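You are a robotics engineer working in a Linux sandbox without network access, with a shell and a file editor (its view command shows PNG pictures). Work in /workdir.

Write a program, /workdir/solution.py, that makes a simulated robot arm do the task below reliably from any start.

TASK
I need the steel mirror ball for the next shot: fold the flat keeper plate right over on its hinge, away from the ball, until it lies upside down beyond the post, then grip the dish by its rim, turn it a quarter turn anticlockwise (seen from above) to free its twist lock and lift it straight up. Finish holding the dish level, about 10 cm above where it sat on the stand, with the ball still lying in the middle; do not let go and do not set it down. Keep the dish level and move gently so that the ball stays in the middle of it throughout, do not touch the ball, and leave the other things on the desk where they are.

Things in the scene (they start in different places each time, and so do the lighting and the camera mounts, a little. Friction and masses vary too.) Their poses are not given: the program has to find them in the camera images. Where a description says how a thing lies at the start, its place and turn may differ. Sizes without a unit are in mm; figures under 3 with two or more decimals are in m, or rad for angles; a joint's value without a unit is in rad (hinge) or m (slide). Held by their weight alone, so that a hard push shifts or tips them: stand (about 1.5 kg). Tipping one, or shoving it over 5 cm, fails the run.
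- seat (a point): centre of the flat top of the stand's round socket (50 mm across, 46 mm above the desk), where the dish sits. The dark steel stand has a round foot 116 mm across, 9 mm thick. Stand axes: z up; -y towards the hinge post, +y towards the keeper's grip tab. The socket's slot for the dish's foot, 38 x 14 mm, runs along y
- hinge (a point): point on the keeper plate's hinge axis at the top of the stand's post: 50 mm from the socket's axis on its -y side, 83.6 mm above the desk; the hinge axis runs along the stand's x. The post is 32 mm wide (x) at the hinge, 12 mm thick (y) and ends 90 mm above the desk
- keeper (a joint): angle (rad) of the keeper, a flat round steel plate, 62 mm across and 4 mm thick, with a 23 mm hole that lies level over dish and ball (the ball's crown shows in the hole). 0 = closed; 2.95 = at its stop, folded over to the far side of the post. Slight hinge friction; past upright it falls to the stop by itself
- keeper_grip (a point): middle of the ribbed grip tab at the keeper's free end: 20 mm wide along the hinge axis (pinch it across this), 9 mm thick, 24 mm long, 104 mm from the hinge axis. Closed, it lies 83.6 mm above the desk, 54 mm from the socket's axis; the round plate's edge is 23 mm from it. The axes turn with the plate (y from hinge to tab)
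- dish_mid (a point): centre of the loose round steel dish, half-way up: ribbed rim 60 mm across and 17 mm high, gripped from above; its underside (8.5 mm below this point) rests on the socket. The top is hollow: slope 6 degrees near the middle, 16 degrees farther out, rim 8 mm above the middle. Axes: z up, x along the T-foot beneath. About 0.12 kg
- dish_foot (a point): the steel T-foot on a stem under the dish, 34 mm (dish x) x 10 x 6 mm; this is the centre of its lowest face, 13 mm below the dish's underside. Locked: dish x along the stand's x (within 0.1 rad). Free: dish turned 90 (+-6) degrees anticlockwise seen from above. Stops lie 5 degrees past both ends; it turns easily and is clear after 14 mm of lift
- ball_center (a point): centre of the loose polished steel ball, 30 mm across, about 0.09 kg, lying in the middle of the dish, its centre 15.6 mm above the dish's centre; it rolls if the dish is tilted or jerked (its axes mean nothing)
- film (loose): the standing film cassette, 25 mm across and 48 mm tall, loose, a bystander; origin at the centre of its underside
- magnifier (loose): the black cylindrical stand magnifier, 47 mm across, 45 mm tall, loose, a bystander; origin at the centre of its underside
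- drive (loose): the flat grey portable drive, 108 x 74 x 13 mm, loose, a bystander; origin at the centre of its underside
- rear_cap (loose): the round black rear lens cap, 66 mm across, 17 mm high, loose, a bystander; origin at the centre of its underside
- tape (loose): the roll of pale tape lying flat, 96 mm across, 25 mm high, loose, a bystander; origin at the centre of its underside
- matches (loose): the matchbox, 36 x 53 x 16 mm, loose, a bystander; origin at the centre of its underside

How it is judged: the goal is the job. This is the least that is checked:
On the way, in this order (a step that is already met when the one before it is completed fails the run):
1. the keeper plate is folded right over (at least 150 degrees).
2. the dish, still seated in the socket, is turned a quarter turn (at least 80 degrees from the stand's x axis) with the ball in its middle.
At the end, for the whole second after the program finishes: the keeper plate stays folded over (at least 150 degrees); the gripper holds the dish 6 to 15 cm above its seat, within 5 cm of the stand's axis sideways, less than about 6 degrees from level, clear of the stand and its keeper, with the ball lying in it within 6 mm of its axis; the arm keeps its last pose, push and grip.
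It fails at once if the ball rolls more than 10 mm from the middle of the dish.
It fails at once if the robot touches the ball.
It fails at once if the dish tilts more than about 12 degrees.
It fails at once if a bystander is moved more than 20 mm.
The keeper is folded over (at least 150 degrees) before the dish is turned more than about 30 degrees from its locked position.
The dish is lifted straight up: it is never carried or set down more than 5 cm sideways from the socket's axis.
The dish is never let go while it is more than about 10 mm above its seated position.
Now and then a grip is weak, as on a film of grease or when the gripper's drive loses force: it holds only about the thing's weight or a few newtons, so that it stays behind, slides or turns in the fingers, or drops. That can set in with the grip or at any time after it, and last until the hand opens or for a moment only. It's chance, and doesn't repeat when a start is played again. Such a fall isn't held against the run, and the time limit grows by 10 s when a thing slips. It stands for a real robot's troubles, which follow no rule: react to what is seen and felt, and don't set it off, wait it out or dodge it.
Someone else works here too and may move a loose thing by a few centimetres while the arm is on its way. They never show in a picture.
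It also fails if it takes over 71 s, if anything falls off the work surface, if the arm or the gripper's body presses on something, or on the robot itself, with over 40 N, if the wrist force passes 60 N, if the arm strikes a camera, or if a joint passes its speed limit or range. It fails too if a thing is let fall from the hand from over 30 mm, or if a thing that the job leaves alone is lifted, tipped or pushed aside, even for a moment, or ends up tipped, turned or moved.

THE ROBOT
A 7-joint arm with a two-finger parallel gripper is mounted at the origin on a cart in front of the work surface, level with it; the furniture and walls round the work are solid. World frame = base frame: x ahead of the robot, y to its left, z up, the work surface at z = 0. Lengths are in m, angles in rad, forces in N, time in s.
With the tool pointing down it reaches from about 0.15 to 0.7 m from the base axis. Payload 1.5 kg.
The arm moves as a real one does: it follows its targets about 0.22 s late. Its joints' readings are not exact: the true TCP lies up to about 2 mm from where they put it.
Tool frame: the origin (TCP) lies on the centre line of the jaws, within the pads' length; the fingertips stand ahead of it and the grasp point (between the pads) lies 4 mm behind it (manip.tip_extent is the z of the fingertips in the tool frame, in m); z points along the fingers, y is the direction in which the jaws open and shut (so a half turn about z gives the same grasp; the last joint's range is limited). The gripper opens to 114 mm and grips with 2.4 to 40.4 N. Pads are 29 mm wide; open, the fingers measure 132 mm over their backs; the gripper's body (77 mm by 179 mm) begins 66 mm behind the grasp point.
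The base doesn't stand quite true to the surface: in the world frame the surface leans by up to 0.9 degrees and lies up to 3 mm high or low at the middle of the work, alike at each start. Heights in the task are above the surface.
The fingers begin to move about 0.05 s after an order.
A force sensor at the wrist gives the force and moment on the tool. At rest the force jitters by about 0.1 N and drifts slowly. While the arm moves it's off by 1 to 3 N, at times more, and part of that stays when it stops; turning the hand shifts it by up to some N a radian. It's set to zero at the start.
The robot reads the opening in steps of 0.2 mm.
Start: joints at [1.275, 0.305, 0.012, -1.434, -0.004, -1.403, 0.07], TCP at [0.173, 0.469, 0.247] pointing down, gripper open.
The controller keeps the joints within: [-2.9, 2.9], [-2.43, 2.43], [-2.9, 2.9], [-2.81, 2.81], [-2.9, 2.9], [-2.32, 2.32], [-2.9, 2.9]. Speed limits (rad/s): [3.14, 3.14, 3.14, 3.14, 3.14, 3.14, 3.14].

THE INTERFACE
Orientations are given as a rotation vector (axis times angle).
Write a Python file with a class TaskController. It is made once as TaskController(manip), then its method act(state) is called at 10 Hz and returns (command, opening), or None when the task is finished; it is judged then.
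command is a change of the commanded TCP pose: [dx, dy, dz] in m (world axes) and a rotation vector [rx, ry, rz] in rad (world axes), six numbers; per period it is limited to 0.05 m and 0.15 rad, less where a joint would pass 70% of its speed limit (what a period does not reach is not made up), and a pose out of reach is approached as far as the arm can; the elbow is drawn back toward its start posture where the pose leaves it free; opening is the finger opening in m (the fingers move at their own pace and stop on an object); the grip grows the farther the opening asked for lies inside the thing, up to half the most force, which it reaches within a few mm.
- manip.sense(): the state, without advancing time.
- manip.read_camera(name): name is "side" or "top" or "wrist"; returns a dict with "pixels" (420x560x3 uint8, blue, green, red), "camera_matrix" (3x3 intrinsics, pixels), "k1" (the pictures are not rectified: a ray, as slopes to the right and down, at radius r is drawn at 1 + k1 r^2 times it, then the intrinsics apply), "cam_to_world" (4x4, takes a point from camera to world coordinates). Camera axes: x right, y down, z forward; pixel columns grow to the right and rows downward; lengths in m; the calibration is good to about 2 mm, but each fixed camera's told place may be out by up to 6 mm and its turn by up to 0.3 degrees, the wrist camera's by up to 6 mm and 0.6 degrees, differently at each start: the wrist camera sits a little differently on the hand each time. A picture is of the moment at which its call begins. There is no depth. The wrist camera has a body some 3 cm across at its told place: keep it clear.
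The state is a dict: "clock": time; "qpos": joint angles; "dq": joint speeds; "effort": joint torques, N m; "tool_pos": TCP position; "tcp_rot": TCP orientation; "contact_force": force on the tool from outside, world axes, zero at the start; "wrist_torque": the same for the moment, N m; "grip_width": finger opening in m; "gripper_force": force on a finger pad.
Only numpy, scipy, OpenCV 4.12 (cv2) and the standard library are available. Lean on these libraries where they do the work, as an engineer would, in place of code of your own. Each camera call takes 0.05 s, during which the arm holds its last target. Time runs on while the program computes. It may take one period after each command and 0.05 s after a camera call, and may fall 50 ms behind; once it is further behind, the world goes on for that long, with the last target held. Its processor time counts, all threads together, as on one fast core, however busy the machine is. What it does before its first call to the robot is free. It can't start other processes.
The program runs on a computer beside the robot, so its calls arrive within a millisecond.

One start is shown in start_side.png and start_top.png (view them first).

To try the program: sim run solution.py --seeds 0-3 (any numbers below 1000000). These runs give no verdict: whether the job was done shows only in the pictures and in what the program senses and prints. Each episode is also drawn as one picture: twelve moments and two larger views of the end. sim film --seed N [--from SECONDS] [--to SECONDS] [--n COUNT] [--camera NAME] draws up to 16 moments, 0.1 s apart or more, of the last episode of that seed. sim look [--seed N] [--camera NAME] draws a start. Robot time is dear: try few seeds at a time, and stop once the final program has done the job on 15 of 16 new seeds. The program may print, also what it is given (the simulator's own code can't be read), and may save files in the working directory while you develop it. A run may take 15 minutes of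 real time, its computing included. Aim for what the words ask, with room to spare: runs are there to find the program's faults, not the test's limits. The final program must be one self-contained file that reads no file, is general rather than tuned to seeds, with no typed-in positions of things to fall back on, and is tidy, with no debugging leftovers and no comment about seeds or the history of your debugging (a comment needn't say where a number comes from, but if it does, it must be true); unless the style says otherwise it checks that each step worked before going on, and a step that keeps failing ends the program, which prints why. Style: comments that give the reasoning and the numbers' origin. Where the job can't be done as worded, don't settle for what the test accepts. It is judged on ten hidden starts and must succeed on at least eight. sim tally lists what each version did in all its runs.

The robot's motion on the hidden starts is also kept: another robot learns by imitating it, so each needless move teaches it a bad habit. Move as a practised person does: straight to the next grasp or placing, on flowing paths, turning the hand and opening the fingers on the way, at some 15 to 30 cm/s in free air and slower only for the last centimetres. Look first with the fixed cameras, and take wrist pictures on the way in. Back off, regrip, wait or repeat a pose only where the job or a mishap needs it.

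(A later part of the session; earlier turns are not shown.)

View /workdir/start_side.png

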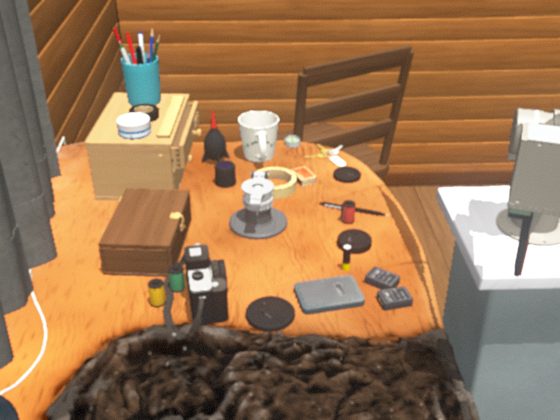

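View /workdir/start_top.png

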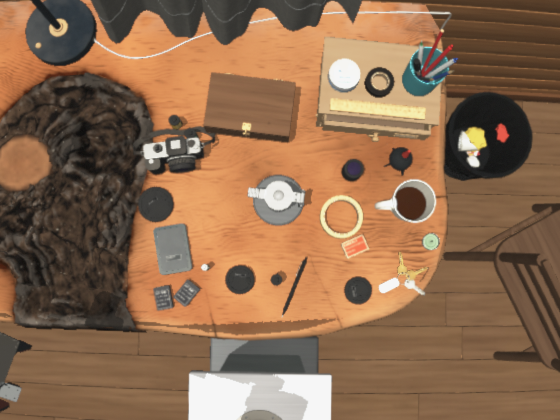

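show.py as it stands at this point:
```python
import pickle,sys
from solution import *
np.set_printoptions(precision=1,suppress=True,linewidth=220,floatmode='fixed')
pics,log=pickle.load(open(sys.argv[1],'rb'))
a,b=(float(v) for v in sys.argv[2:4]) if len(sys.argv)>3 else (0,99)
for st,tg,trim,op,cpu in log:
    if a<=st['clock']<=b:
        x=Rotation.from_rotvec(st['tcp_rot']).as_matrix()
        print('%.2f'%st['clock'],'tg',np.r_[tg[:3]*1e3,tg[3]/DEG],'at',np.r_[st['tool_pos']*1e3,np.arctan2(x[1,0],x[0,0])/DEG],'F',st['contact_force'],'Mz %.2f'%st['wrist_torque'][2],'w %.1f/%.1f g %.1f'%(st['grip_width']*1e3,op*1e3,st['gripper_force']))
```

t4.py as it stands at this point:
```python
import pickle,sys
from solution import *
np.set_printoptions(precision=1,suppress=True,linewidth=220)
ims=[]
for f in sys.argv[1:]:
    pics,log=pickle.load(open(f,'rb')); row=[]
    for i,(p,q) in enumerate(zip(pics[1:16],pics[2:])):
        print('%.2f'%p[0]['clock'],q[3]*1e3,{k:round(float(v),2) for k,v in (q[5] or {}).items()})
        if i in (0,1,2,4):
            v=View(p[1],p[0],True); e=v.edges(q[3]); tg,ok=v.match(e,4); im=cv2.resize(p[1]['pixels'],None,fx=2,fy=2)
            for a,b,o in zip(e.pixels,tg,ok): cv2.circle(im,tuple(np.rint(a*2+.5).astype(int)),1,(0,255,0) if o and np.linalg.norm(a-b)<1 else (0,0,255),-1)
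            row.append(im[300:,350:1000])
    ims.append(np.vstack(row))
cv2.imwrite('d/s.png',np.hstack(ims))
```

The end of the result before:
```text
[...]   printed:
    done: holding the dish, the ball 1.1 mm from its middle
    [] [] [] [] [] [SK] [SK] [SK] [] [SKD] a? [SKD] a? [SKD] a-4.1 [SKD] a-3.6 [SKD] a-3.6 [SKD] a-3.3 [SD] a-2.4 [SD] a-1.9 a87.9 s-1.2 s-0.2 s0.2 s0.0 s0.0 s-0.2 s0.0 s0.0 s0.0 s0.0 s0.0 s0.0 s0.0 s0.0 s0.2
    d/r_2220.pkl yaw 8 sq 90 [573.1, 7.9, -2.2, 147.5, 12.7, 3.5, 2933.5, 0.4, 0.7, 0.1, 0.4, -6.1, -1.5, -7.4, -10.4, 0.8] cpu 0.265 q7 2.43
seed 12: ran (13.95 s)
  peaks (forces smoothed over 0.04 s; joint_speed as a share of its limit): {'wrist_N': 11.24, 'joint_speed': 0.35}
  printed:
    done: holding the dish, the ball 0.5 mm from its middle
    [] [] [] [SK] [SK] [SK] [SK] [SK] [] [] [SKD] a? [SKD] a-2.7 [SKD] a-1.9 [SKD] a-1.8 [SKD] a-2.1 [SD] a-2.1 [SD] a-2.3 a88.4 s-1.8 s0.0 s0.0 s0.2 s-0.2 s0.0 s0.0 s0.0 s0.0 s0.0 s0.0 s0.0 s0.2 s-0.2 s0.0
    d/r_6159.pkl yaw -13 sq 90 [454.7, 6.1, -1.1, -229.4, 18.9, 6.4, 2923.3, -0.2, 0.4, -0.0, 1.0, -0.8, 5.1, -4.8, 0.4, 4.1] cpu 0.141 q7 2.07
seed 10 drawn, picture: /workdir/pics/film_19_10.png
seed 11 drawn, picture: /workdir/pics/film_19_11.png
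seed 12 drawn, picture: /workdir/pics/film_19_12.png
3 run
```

```bash
cd /workdir; python3 show.py d/r_4188.pkl 3.2 12 | cut -c1-130; python3 show.py d/r_2220.pkl 3.2 6.8 | cut -c1-130; sed -i 's/View(p\[1\],p\[0\],True)/View(p[1],p[0])/; s/i in (0,1,2,4)/i in (5,6,8,9)/; s/im\[300:,350:1000\]/im[100:,300:900]/;s/pics\[1:16\]/pics[1:18]/' t4.py;  python3 t4.py d/r_4188.pkl d/r_2220.pkl d/r_6159.pkl
```

View /workdir/d/s.png

```text
3.25 tg [527.6  73.8  79.3  74.8] at [527.7  75.5  80.5  74.7] F [-0.2  0.0  0.2] Mz 0.00 w 41.6/19.5 g 0.0
3.35 tg [527.6  73.8  79.3  74.8] at [527.6  76.2  79.5  74.8] F [ 0.0  0.3 -0.2] Mz -0.00 w 31.8/19.5 g 0.0
3.45 tg [527.6  73.8  79.3  74.8] at [527.6  74.9  78.8  74.7] F [ 0.1 -0.1  0.0] Mz 0.01 w 21.9/19.5 g 0.0
3.55 tg [527.6  73.8  82.4  74.8] at [527.9  74.6  78.4  74.7] F [0.0 0.6 1.5] Mz 0.04 w 19.9/19.7 g 12.4
3.65 tg [527.6  73.7  87.5  74.8] at [527.9  74.6  78.2  74.7] F [0.1 1.0 4.7] Mz 0.05 w 19.9/19.7 g 11.2
3.75 tg [527.3  72.7  97.3  74.8] at [527.9  74.6  78.4  74.7] F [-0.0  0.6  0.9] Mz 0.06 w 19.9/19.8 g 9.0
3.85 tg [526.5  69.8 110.9  74.8] at [527.9  74.6  80.0  74.6] F [ 2.2  0.5 -1.5] Mz 0.06 w 19.9/19.8 g 8.2
3.95 tg [524.9  63.7 127.2  74.8] at [527.1  74.1  85.9  74.7] F [ 3.5  1.6 -1.6] Mz 0.12 w 19.9/19.8 g 8.5
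4.05 tg [522.4  54.8 142.6  74.8] at [526.5  72.6  96.4  74.7] F [ 3.1  2.0 -2.4] Mz 0.10 w 20.0/19.8 g 7.9
4.15 tg [519.4  43.4 156.2  74.8] at [525.7  69.1 109.9  74.6] F [ 2.2  2.4 -1.5] Mz 0.12 w 20.0/19.8 g 7.8
4.25 tg [515.7  30.0 167.5  74.8] at [524.2  63.1 124.7  74.5] F [ 1.5  2.2 -0.9] Mz 0.11 w 20.0/19.8 g 7.2
4.35 tg [511.6  14.8 176.3  74.8] at [521.9  54.4 139.1  74.5] F [ 0.9  1.6 -1.2] Mz 0.11 w 20.0/19.8 g 6.8
4.45 tg [507.2  -1.6 182.3  74.8] at [518.9  43.3 152.3  74.5] F [ 0.6 -0.2 -0.8] Mz 0.09 w 20.0/19.8 g 6.5
4.55 tg [502.5 -18.7 185.2  74.8] at [515.4  30.6 163.3  74.6] F [ 0.4  0.0 -0.9] Mz 0.05 w 19.9/19.8 g 6.3
4.65 tg [497.8 -36.0 185.0  74.8] at [511.5  16.1 172.1  74.5] F [-0.0 -0.3 -0.6] Mz 0.03 w 19.9/19.8 g 6.4
4.75 tg [493.2 -53.1 181.6  74.8] at [506.8  -0.6 178.8  74.5] F [-0.2  0.2 -4.1] Mz 0.04 w 19.9/19.8 g 6.6
4.85 tg [488.8 -69.3 175.3  74.8] at [502.3 -17.0 182.3  74.5] F [ 0.1  1.2 -2.3] Mz 0.04 w 19.9/19.8 g 6.8
4.95 tg [484.7 -84.3 166.2  74.8] at [497.7 -33.5 182.8  74.5] F [ 0.1  1.9 -2.6] Mz 0.01 w 19.9/19.8 g 6.8
5.05 tg [481.1 -97.5 154.5  74.8] at [493.0 -49.8 180.4  74.5] F [-1.3  0.8 -1.0] Mz 0.03 w 19.9/19.8 g 7.0
5.15 tg [ 478.1 -108.5  140.7   74.8] at [488.6 -65.8 175.1  74.5] F [-2.7  1.0 -0.6] Mz 0.03 w 19.9/19.8 g 7.4
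5.25 tg [ 476.1 -116.2  127.2   74.8] at [484.9 -79.4 168.2  74.5] F [-1.1  2.9 -0.9] Mz 0.04 w 20.0/19.8 g 8.4
5.35 tg [ 474.9 -120.5  116.4   74.8] at [481.8 -92.8 158.4  74.6] F [-0.8  1.6  0.8] Mz 0.06 w 20.0/19.9 g 10.5
5.45 tg [ 474.3 -122.7  109.4   74.8] at [ 478.6 -104.5  146.2   74.6] F [-1.1  0.9  0.7] Mz 0.11 w 20.0/19.9 g 10.2
5.55 tg [ 474.1 -123.5  106.3   74.8] at [ 476.2 -113.0  134.2   74.6] F [-2.2  1.8  1.1] Mz 0.12 w 20.2/20.0 g 9.7
5.65 tg [ 474.0 -123.8  105.0   74.8] at [ 474.9 -119.0  123.0   74.5] F [-1.6  1.8  1.4] Mz 0.14 w 20.2/20.0 g 10.1
5.75 tg [ 474.0 -123.8  105.0   74.8] at [ 474.1 -122.3  114.8   74.5] F [-1.7  1.0  1.1] Mz 0.13 w 20.2/20.0 g 9.3
5.85 tg [ 474.0 -123.8  105.0   74.8] at [ 473.8 -123.9  109.7   74.5] F [-1.7  0.1  1.5] Mz 0.12 w 20.2/20.1 g 8.8
5.95 tg [ 474.0 -123.8  105.0   74.8] at [ 473.7 -124.7  107.0   74.4] F [-2.0  0.4  1.7] Mz 0.16 w 20.2/72.0 g 8.7
6.05 tg [ 474.2 -123.2  111.9   74.7] at [ 475.0 -125.5  105.5   74.2] F [-0.4  0.2 -0.0] Mz 0.01 w 22.6/72.0 g 0.2
6.20 tg [ 475.0 -120.0  122.6   73.9] at [ 476.8 -125.6  105.1   74.0] F [-0.2 -0.4 -0.2] Mz -0.00 w 37.9/72.0 g 0.0
6.30 tg [ 478.6 -105.4  140.8   70.3] at [ 474.3 -124.3  105.0   74.2] F [-0.0 -0.4 -0.8] Mz 0.00 w 49.3/72.0 g 0.0
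6.45 tg [481.9 -92.4 149.2  66.9] at [ 471.5 -122.1  112.8   73.5] F [-0.1 -0.4  0.0] Mz 0.01 w 66.2/72.0 g 0.0
6.55 tg [487.0 -72.5 156.2  61.4] at [ 475.4 -116.3  123.5   72.2] F [-0.8 -0.1 -0.8] Mz 0.01 w 71.3/72.0 g 0.0
6.70 tg [490.3 -59.4 158.3  57.6] at [ 480.5 -100.6  138.2   69.0] F [ 0.9 -0.8  0.6] Mz -0.00 w 71.9/72.0 g 0.0
6.80 tg [495.2 -40.5 157.8  51.7] at [483.4 -89.2 145.2  65.7] F [ 0.4 -0.8  0.2] Mz -0.01 w 72.1/72.0 g 0.0
6.95 tg [498.3 -28.2 155.4  47.7] at [488.6 -68.2 152.0  60.3] F [ 0.1 -0.1  0.4] Mz -0.02 w 72.1/72.0 g 0.0
7.05 tg [502.8 -11.0 147.7  41.7] at [491.9 -55.3 154.9  56.7] F [0.9 0.4 0.3] Mz -0.00 w 72.1/72.0 g 0.0
7.20 tg [505.6  -0.3 139.0  37.9] at [496.6 -36.1 156.2  50.8] F [ 0.1 -0.5 -0.6] Mz 0.01 w 72.1/72.0 g 0.0
7.30 tg [509.2  12.9 118.5  33.6] at [498.6 -25.2 153.4  46.7] F [-0.2 -1.1 -0.2] Mz -0.01 w 72.1/72.0 g 0.0
7.45 tg [510.5  18.0 101.6  32.8] at [502.8  -7.1 145.1  41.1] F [-0.6  1.3 -0.2] Mz -0.00 w 72.1/72.0 g 0.0
7.55 tg [511.5  20.7  79.2  32.8] at [508.5   2.6 136.3  37.7] F [-0.3 -0.3  1.1] Mz -0.03 w 72.1/72.0 g 0.0
7.70 tg [511.6  21.3  67.2  32.8] at [512.0  14.4 116.3  34.4] F [ 0.3 -0.1  0.9] Mz 0.01 w 72.1/72.0 g 0.0
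7.80 tg [511.9  21.4  54.2  32.7] at [512.3  17.5 101.7  33.3] F [0.2 0.5 0.3] Mz 0.01 w 72.1/72.0 g 0.0
7.95 tg [511.9  21.4  49.0  32.7] at [513.1  20.8  81.1  32.7] F [-0.5 -0.5  0.6] Mz 0.01 w 72.1/72.0 g 0.0
8.05 tg [512.0  21.4  45.3  32.7] at [513.1  22.2  69.2  32.6] F [ 0.1 -0.2 -0.4] Mz 0.00 w 72.1/72.0 g 0.0
8.20 tg [512.0  21.4  44.5  32.7] at [512.4  22.5  55.8  32.6] F [-0.5  0.8  0.3] Mz 0.01 w 72.1/72.0 g 0.0
8.30 tg [512.0  21.4  44.5  32.7] at [512.3  22.3  50.5  32.5] F [0.1 0.2 0.5] Mz 0.02 w 72.1/72.0 g 0.0
8.40 tg [512.0  21.4  44.5  32.7] at [512.2  22.0  47.2  32.4] F [-0.1  0.3  0.2] Mz 0.02 w 72.1/56.0 g 0.0
8.50 tg [512.0  21.4  44.5  32.7] at [512.3  21.7  45.5  32.4] F [ 0.3  0.0 -0.1] Mz 0.01 w 69.6/56.0 g 0.0
8.60 tg [512.0  21.4  44.5  32.7] at [512.3  21.5  44.7  32.4] F [-0.0  0.2  0.4] Mz 0.01 w 60.0/56.0 g 0.3
8.70 tg [512.0  21.4  44.8  33.7] at [512.3  21.5  44.7  32.4] F [-0.9  0.5  4.3] Mz -0.01 w 59.4/56.0 g 20.2
8.80 tg [512.0  21.4  45.3  35.5] at [512.3  21.5  44.7  32.5] F [-1.8  0.6  7.5] Mz -0.03 w 59.4/56.0 g 20.2
8.90 tg [512.0  21.4  46.1  38.9] at [512.5  21.4  44.6  32.8] F [-2.5  0.9 10.6] Mz -0.05 w 59.4/56.0 g 20.2
9.00 tg [512.0  21.4  46.8  43.7] at [513.0  21.3  44.6  33.8] F [-1.7  0.9 10.3] Mz -0.03 w 59.4/56.0 g 20.2
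9.10 tg [512.0  21.4  47.4  49.9] at [513.5  21.2  44.7  35.9] F [-0.4  0.1  8.2] Mz -0.04 w 59.4/56.0 g 20.2
9.20 tg [512.0  21.4  47.8  56.8] at [513.7  21.2  44.7  39.2] F [0.1 0.4 5.9] Mz -0.03 w 59.4/56.0 g 20.2
9.30 tg [512.0  21.4  48.1  63.7] at [513.7  21.3  44.7  43.8] F [0.3 0.0 4.7] Mz -0.02 w 59.4/56.0 g 20.2
9.40 tg [512.0  21.4  48.3  70.5] at [513.6  21.4  44.8  49.5] F [-0.3 -0.2  4.5] Mz -0.01 w 59.4/56.0 g 20.2
9.50 tg [512.0  21.4  48.6  77.4] at [513.5  21.3  44.8  55.8] F [-0.3 -0.8  3.5] Mz -0.03 w 59.4/56.0 g 20.2
9.60 tg [512.0  21.4  48.7  84.3] at [513.5  21.3  44.8  62.4] F [-0.2  0.3  3.0] Mz -0.02 w 59.4/56.0 g 20.2
9.70 tg [512.0  21.4  48.8  91.2] at [513.6  21.4  44.8  69.2] F [-0.5 -0.0  2.4] Mz -0.01 w 59.4/56.0 g 20.2
9.80 tg [512.0  21.4  48.9  97.9] at [513.5  21.2  44.9  76.0] F [-0.9 -1.2  2.4] Mz -0.03 w 59.4/56.0 g 20.2
9.90 tg [512.0  21.4  49.0 103.9] at [513.3  20.6  44.9  82.8] F [0.2 0.1 1.7] Mz -0.01 w 59.4/56.0 g 20.2
10.00 tg [512.0  21.4  49.0 108.9] at [513.1  19.9  44.9  89.5] F [-1.3  0.2  0.8] Mz -0.02 w 59.4/56.0 g 20.2
10.10 tg [512.0  21.4  49.0 113.0] at [513.0  19.6  44.9  95.8] F [-0.9 -0.0  1.5] Mz -0.02 w 59.4/56.0 g 20.2
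10.20 tg [512.0  21.4  49.0 116.2] at [513.0  20.0  45.0 101.7] F [-0.2 -0.3  1.2] Mz 0.01 w 59.4/56.0 g 20.2
10.30 tg [512.0  21.4  49.1 118.4] at [513.0  20.0  45.0 106.7] F [-0.2 -0.2  1.8] Mz -0.02 w 59.4/56.0 g 20.2
10.40 tg [512.0  21.4  49.1 119.5] at [513.0  19.9  45.0 110.9] F [ 0.8 -0.3  1.1] Mz -0.01 w 59.4/56.0 g 20.2
10.50 tg [512.0  21.4  49.1 120.3] at [512.9  20.0  45.0 114.2] F [ 0.2 -0.7  0.7] Mz -0.02 w 59.4/56.0 g 20.2
10.60 tg [512.0  21.4  49.1 120.3] at [513.0  20.1  45.0 116.5] F [ 0.1 -0.4  0.5] Mz -0.02 w 59.4/56.0 g 20.2
10.70 tg [512.0  21.4  49.1 120.3] at [512.9  20.3  45.1 118.2] F [-0.3 -0.2 -0.7] Mz -0.01 w 59.4/56.0 g 20.2
10.80 tg [512.0  21.4  50.8 120.3] at [512.2  20.5  45.2 119.1] F [ 0.1 -0.3 -1.5] Mz -0.01 w 59.4/56.0 g 20.2
11.00 tg [512.0  21.4  55.8 120.3] at [510.5  21.6  46.5 119.9] F [ 0.0  0.0 -2.4] Mz -0.04 w 59.4/56.0 g 20.2
11.15 tg [512.0  21.4  64.3 120.3] at [510.7  22.2  48.2 120.1] F [ 0.4 -0.4 -2.1] Mz -0.00 w 59.4/56.0 g 20.2
11.30 tg [512.0  21.4  76.1 120.3] at [510.9  21.8  52.4 120.1] F [ 0.1 -0.4 -2.5] Mz -0.01 w 59.4/56.0 g 20.2
11.45 tg [512.0  21.4  91.3 120.3] at [511.6  21.6  59.5 120.0] F [ 0.3 -0.1 -2.9] Mz -0.02 w 59.4/56.0 g 20.2
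11.60 tg [512.0  21.4 109.1 120.3] at [511.6  21.4  69.5 120.0] F [ 0.4 -0.4 -2.2] Mz -0.01 w 59.4/56.0 g 20.2
11.75 tg [512.0  21.4 126.7 120.3] at [511.6  21.3  82.8 120.0] F [-0.3  0.0 -2.6] Mz -0.01 w 59.4/56.0 g 20.2
11.90 tg [512.0  21.4 139.3 120.3] at [511.8  21.3  98.8 120.0] F [-0.1 -0.4 -2.6] Mz -0.01 w 59.4/56.0 g 20.2
3.25 tg [566.8  61.4  78.1  97.7] at [567.4  62.6  82.7  97.2] F [ 0.3 -0.3 -0.2] Mz 0.01 w 44.1/44.0 g 0.0
3.35 tg [566.8  61.4  78.1  97.7] at [566.9  63.0  80.1  97.4] F [-0.0 -0.1 -0.0] Mz -0.00 w 44.1/19.5 g 0.0
3.45 tg [566.8  61.4  78.1  97.7] at [566.8  63.9  78.8  97.6] F [0.4 0.3 0.5] Mz 0.01 w 41.6/19.5 g 0.0
3.55 tg [566.8  61.4  78.1  97.7] at [566.8  62.9  78.0  97.6] F [-0.1 -0.2  0.8] Mz 0.01 w 31.8/19.5 g 0.0
3.65 tg [566.8  61.4  78.1  97.7] at [566.6  62.2  77.3  97.5] F [0.3 0.5 1.2] Mz -0.00 w 21.9/19.5 g 0.7
3.75 tg [566.8  61.4  81.2  97.7] at [566.2  62.0  76.9  97.5] F [-0.8  0.6  2.2] Mz 0.01 w 19.9/19.7 g 12.5
3.85 tg [566.8  61.2  86.3  97.7] at [566.2  62.0  76.8  97.4] F [-1.6  0.8  4.9] Mz 0.02 w 19.9/19.7 g 12.4
3.95 tg [567.0  60.2  96.1  97.7] at [566.4  62.0  76.9  97.3] F [-1.5  1.0  1.7] Mz 0.00 w 20.0/19.8 g 9.9
4.05 tg [567.4  57.1 109.7  97.7] at [566.4  61.9  78.1  97.5] F [ 0.3  1.3 -1.4] Mz 0.05 w 20.0/19.8 g 6.6
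4.15 tg [568.2  50.9 125.9  97.7] at [566.5  61.6  83.7  97.6] F [ 0.6  0.7 -2.3] Mz 0.10 w 19.9/19.8 g 7.3
4.25 tg [569.5  41.6 141.3  97.7] at [566.8  60.1  94.7  97.5] F [ 0.5  2.2 -2.3] Mz 0.10 w 19.9/19.8 g 7.3
4.35 tg [571.0  29.9 154.9  97.7] at [567.4  56.6 108.4  97.5] F [ 1.2  1.1 -1.5] Mz 0.11 w 19.9/19.8 g 7.3
4.45 tg [572.9  16.1 166.2  97.7] at [568.3  50.4 123.1  97.4] F [-0.2  2.0 -0.6] Mz 0.07 w 19.9/19.8 g 6.8
4.55 tg [575.0   0.5 174.9  97.7] at [569.6  41.5 137.5  97.4] F [-0.9  1.7 -0.9] Mz 0.07 w 19.9/19.8 g 6.8
4.65 tg [577.3 -16.3 180.8  97.7] at [571.1  30.0 150.6  97.3] F [-0.2  1.2 -0.9] Mz 0.06 w 19.9/19.8 g 6.8
4.75 tg [579.6 -33.9 183.6  97.7] at [572.8  16.3 161.9  97.3] F [ 0.1  1.7 -1.7] Mz 0.03 w 19.9/19.8 g 6.7
4.85 tg [582.0 -51.7 183.4  97.7] at [574.8   0.9 170.7  97.3] F [ 0.4  0.8 -1.0] Mz 0.04 w 19.9/19.8 g 6.7
4.95 tg [584.4 -69.2 180.0  97.7] at [576.9 -15.8 176.9  97.3] F [ 1.3 -0.6 -5.2] Mz 0.01 w 19.9/19.8 g 6.9
5.05 tg [586.6 -85.9 173.6  97.7] at [579.0 -33.1 180.7  97.2] F [-0.2 -0.6 -6.6] Mz 0.01 w 19.9/19.8 g 7.4
5.15 tg [ 588.7 -101.2  164.5   97.7] at [580.9 -48.7 181.4  97.2] F [ 0.1  2.2 -4.9] Mz 0.00 w 19.9/19.8 g 7.3
5.25 tg [ 590.5 -114.8  152.8   97.7] at [582.2 -64.9 179.4  97.3] F [ 0.2  1.6 -3.3] Mz 0.00 w 19.9/19.8 g 6.4
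5.35 tg [ 592.1 -126.0  138.9   97.7] at [584.6 -82.3 174.3  97.3] F [-0.9  2.2 -1.2] Mz 0.02 w 19.9/19.8 g 7.3
5.45 tg [ 593.1 -133.8  125.4   97.7] at [587.5 -98.5 165.7  97.4] F [-1.2  1.3  0.5] Mz 0.04 w 20.0/19.8 g 9.1
5.55 tg [ 593.7 -138.2  114.7   97.7] at [ 590.6 -112.2  155.0   97.4] F [-1.4  1.7  1.4] Mz 0.12 w 20.0/19.9 g 12.2
5.65 tg [ 594.0 -140.4  107.8   97.7] at [ 593.3 -123.3  143.0   97.5] F [-1.9  1.4  1.4] Mz 0.17 w 20.2/20.0 g 13.5
5.75 tg [ 594.1 -141.2  104.7   97.7] at [ 594.4 -132.0  130.0   97.4] F [-1.8 -0.5  2.0] Mz 0.16 w 20.2/20.1 g 12.0
5.85 tg [ 594.1 -141.5  103.4   97.7] at [ 595.0 -137.4  119.1   97.3] F [-0.3 -0.5  1.7] Mz 0.16 w 20.3/20.1 g 10.2
5.95 tg [ 594.1 -141.5  103.4   97.7] at [ 595.2 -140.2  111.8   97.3] F [ 0.4 -0.2  1.4] Mz 0.13 w 20.3/20.1 g 8.4
6.05 tg [ 594.1 -141.5  103.4   97.7] at [ 595.2 -141.5  107.4   97.3] F [ 0.2 -0.5  1.1] Mz 0.11 w 20.3/20.1 g 7.3
6.15 tg [ 594.1 -141.5  103.4   97.7] at [ 595.0 -142.2  105.1   97.3] F [ 0.4 -0.1  1.5] Mz 0.09 w 20.3/72.0 g 6.5
6.25 tg [ 594.1 -140.9  110.3   97.5] at [ 595.0 -142.3  103.9   96.9] F [ 0.4 -0.0 -0.1] Mz -0.02 w 22.8/72.0 g 0.0
6.40 tg [ 593.6 -137.6  121.1   96.8] at [ 594.6 -141.8  103.1   97.0] F [ 0.0 -0.0  0.2] Mz -0.01 w 38.1/72.0 g 0.0
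6.50 tg [ 591.4 -122.5  139.4   93.2] at [ 594.1 -141.2  103.0   97.1] F [-0.2 -0.0 -0.1] Mz -0.01 w 49.3/72.0 g 0.0
6.65 tg [ 589.5 -109.0  147.8   89.8] at [ 591.4 -139.7  109.6   96.5] F [ 0.1 -0.0 -0.6] Mz 0.00 w 66.2/72.0 g 0.0
6.75 tg [586.7 -88.6 155.2  84.3] at [ 592.0 -133.4  120.8   95.1] F [0.3 0.2 0.9] Mz 0.00 w 71.3/72.0 g 0.0
0.85 [ 513.    21.     0.  -279.3    0.     0.     0.     0.     0.     0.     0.     0.     0.     0.     0.     0. ] {}
1.10 [ 513.    21.     0.  -279.3    0.     0.     0.     0.     0.     0.     0.     0.     0.     0.     0.     0. ] {}
1.35 [ 513.    21.     0.  -279.3    0.     0.     0.     0.     0.     0.     3.9   -3.7   -2.8   -2.     2.6    3.1] {3: 1.0, 4: 1.0}
1.90 [ 514.2   24.4   -0.3 -274.6    5.9    6.3    1.8   -0.     0.2   -0.     3.8   -3.8   -2.7   -3.     3.3    3.2] {0: 1.0, 1: 0.79}
2.15 [ 513.5   23.5   -0.7 -267.     9.4    7.8    2.8   -0.2    0.3   -0.     4.    -4.1   -2.6   -4.4    2.5    5. ] {0: 1.0, 1: 0.83}
2.40 [ 513.    22.7   -0.7 -265.5   10.6    8.9    2.8   -0.1    0.3   -0.     4.1   -4.4   -2.4   -6.4    2.1    6.5] {0: 1.0, 1: 0.95}
2.65 [ 512.8   22.4   -0.6 -265.2    9.5    8.8    2.9   -0.1    0.2   -0.     4.2   -4.6   -2.3   -7.1    1.8    6.9] {0: 1.0, 1: 0.95}
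2.90 [ 512.7   22.4   -0.6 -264.9    8.9    8.8 2950.    -0.1    0.2   -0.     4.2   -4.5   -2.3   -6.9    1.7    6.9] {0: 1.0, 1: 0.94}
6.05 [ 510.3   22.2   -0.4 -249.7    5.6    9.6 2916.4    0.     0.    -0.     4.3   -4.6   -2.3   -7.3    1.5    7.9] {0: 1.0, 1: 0.96, 2: 0.9}
6.30 [ 510.3   22.4   -1.1 -249.3    6.2    9.3 2921.3    0.1    0.2   -0.     4.3   -4.4   -2.4   -6.     1.2    8.1] {0: 0.97, 1: 0.86, 2: 0.95}
6.55 [ 510.4   22.3   -1.6 -248.2    5.4    9.1 2925.3    0.1    0.3   -0.     4.3   -4.3   -2.5   -5.6    1.     8.2] {0: 1.0, 1: 0.95, 2: 1.0}
6.80 [ 510.5   21.9   -2.2 -247.3    4.7    9.2 2926.2    0.1    0.3   -0.     4.4   -4.3   -2.5   -5.5    0.4    8.4] {0: 1.0, 1: 0.96, 2: 0.88}
7.05 [ 510.7   21.6   -2.3 -247.4    4.5    9.  2928.1   -0.     0.3   -0.     4.5   -4.4   -2.4   -6.2    0.3    8.7] {0: 1.0, 1: 0.96, 2: 1.0}
7.30 [ 511.    21.5   -2.1 -248.2    4.6    8.5 2928.6   -0.     0.2   -0.     4.5   -4.5   -2.4   -6.5    0.5    9.1] {0: 1.0, 1: 0.98, 2: 0.74}
7.55 [ 511.3   21.5   -2.  -248.5    4.8    7.8 2928.6   -0.1    0.2   -0.     4.4   -4.5   -2.4   -6.4    0.9    9.5] {0: 1.0, 1: 0.82, 2: 0.71}
7.80 [ 511.6   21.6   -1.7 -248.8    5.1    7.3 2928.7   -0.1    0.1   -0.     4.4   -4.4   -2.4   -6.     1.2    9.7] {0: 1.0, 2: 0.83}
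8.05 [ 511.7   21.6   -1.5 -249.     5.3    7.2 2928.9   -0.1   -0.     0.     4.4   -4.4   -2.4   -5.8    1.2    9.9] {0: 1.0, 2: 0.85}
0.85 [567.    6.    0.  139.6   0.    0.    0.    0.    0.    0.    0.    0.    0.    0.    0.    0. ] {}
1.10 [567.    6.    0.  139.6   0.    0.    0.    0.    0.    0.    0.    0.    0.    0.    0.    0. ] {}
1.35 [567.    6.    0.  139.6   0.    0.    0.    0.    0.    0.   -0.1  -5.3  -2.   -2.9  -8.   -1.2] {3: 1.0, 4: 0.89}
2.00 [567.    6.    0.  139.6   0.    0.    0.    0.    0.    0.   -0.1  -5.3  -2.   -2.9  -8.   -1.2] {3: 1.0, 4: 0.89}
2.25 [567.    6.    0.  139.6   0.    0.    0.    0.    0.    0.   -0.1  -5.3  -2.   -2.9  -8.   -1.2] {3: 1.0, 4: 0.89}
2.50 [575.3   8.5  -2.4 120.2   8.5  -0.8   1.6  -0.1   0.3  -0.   -0.1  -5.6  -1.8  -4.5  -7.9  -1.1] {0: 1.0, 1: 0.76}
2.75 [574.6   9.3  -2.3 126.   16.7   0.6   4.   -0.    0.7  -0.    0.   -5.5  -1.9  -3.9  -8.8  -1.2] {0: 1.0, 1: 0.88}
3.00 [ 573.7    9.5   -2.1  133.9   19.9    4.3 2950.     0.1    1.    -0.     0.2   -5.5   -2.    -3.8   -9.9   -1. ] {0: 1.0, 1: 0.86}
6.25 [ 573.7    9.5   -2.1  133.9   19.9    4.3 2950.     0.1    1.    -0.     0.2   -5.5   -2.    -3.8   -9.9   -1. ] {0: 0.72, 1: 1.0}
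6.50 [ 571.7    8.6   -1.5  150.7   14.7    4.7 2936.1    0.7    2.1   -0.     0.3   -5.8   -1.7   -5.9  -10.1    0.1] {0: 0.7, 1: 0.97, 2: 0.9}
6.75 [ 572.3    8.5   -1.4  150.7   13.3    4.  2938.4    0.5    1.8    0.     0.4   -5.8   -1.7   -5.9  -10.6    0.2] {0: 1.0, 1: 0.78, 2: 0.96}
7.00 [ 572.8    8.3   -1.7  146.8   12.6    4.4 2938.1    0.6    1.5    0.     0.5   -5.9   -1.7   -6.1  -11.7    0.7] {0: 1.0, 1: 0.75, 2: 0.87}
7.25 [ 572.7    8.4   -1.7  147.5   12.7    4.4 2936.5    0.5    1.3    0.     0.5   -5.9   -1.7   -6.2  -11.5    0.6] {0: 1.0, 1: 0.7, 2: 0.97}
7.50 [ 572.8    8.4   -1.8  147.3   12.6    4.1 2935.4    0.5    1.1    0.     0.5   -6.    -1.6   -6.5  -11.4    0.7] {0: 1.0, 1: 0.71, 2: 0.98}
7.75 [ 572.9    8.4   -2.2  146.7   12.6    3.7 2934.1    0.4    1.     0.     0.4   -6.    -1.6   -7.   -10.9    0.8] {0: 0.95, 1: 1.0, 2: 0.95}
8.00 [ 573.     7.9   -2.3  147.6   12.6    3.6 2933.6    0.4    0.8    0.     0.4   -6.1   -1.5   -7.5  -10.5    0.8] {0: 0.98, 2: 1.0}
8.25 [ 573.1    7.9   -2.2  147.5   12.7    3.5 2933.5    0.4    0.7    0.1    0.4   -6.1   -1.5   -7.4  -10.4    0.8] {0: 1.0, 2: 1.0}
0.85 [ 456.     9.     0.  -279.3    0.     0.     0.     0.     0.     0.     0.     0.     0.     0.     0.     0. ] {}
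1.10 [ 456.     9.     0.  -279.3    0.     0.     0.     0.     0.     0.     0.     0.     0.     0.     0.     0. ] {}
1.35 [ 456.     9.     0.  -279.3    0.     0.     0.     0.     0.     0.     0.2   -0.2    5.    -1.9    3.6   -2.2] {3: 1.0, 4: 1.0}
1.80 [ 457.4    6.9   -0.5 -241.5   14.6    5.3    3.6    0.2    0.1    0.     0.1   -0.6    5.3   -4.2    4.5   -2. ] {0: 1.0, 1: 0.71}
2.05 [ 456.5    6.9   -0.5 -237.3   19.     8.2    4.6    0.3    0.1    0.     0.3   -0.7    5.3   -4.8    3.6   -0.8] {0: 1.0, 1: 0.77}
2.30 [ 455.9    6.1   -0.7 -239.6   22.3    7.4    5.8    0.1    0.8   -0.     0.5   -1.1    5.5   -6.9    3.     0.7] {0: 1.0, 1: 0.94}
2.55 [ 455.3    6.    -1.1 -239.    24.4    7.4    6.2    0.1    1.    -0.     0.6   -1.1    5.5   -7.3    2.1    1.3] {0: 1.0, 1: 0.96}
2.80 [ 455.1    5.9   -1.1 -238.5   25.6    7.2 2950.     0.     1.1   -0.     0.6   -1.2    5.6   -7.7    1.9    1.3] {0: 1.0, 1: 0.97}
5.95 [ 455.1    5.9   -1.1 -238.5   25.6    7.2 2950.     0.     1.1   -0.     0.6   -1.2    5.6   -7.7    1.9    1.3] {0: 1.0, 1: 0.97}
6.20 [ 455.1    5.9   -1.1 -238.5   25.6    7.2 2950.     0.     1.1   -0.     0.6   -1.2    5.6   -7.7    1.9    1.3] {0: 1.0, 1: 0.97}
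6.45 [ 453.4    7.3   -0.9 -223.7   21.8    7.4 2931.5   -0.4    0.3   -0.     0.7   -1.2    5.5   -7.7    1.7    2.1] {0: 0.6, 1: 0.97, 2: 0.86}
6.70 [ 453.5    6.9   -1.3 -224.1   20.6    7.5 2924.7   -0.3    0.5   -0.     0.8   -0.9    5.2   -5.7    0.8    2.5] {0: 0.9, 1: 0.96, 2: 0.98}
6.95 [ 453.5    6.2   -1.8 -224.7   18.8    8.3 2923.    -0.2    0.7   -0.     1.    -0.8    5.1   -4.9   -0.5    2.9] {0: 1.0, 1: 0.91, 2: 1.0}
7.20 [ 453.8    6.1   -1.7 -226.3   18.5    8.  2923.4   -0.1    0.7   -0.     1.    -0.8    5.2   -5.3   -0.5    3.2] {0: 1.0, 1: 0.94, 2: 1.0}
7.45 [ 454.1    6.    -1.6 -228.2   18.4    7.2 2923.2   -0.1    0.6   -0.     1.    -0.9    5.2   -5.5   -0.1    3.5] {0: 1.0, 1: 0.83, 2: 0.88}
7.70 [ 454.5    6.    -1.3 -229.    18.6    6.6 2923.3   -0.2    0.5   -0.     1.    -0.8    5.1   -5.2    0.2    3.9] {0: 1.0, 2: 0.96}
7.95 [ 454.7    6.1   -1.1 -229.4   18.9    6.4 2923.3   -0.2    0.4   -0.     1.    -0.8    5.1   -4.8    0.4    4.1] {0: 1.0, 2: 0.93}
```

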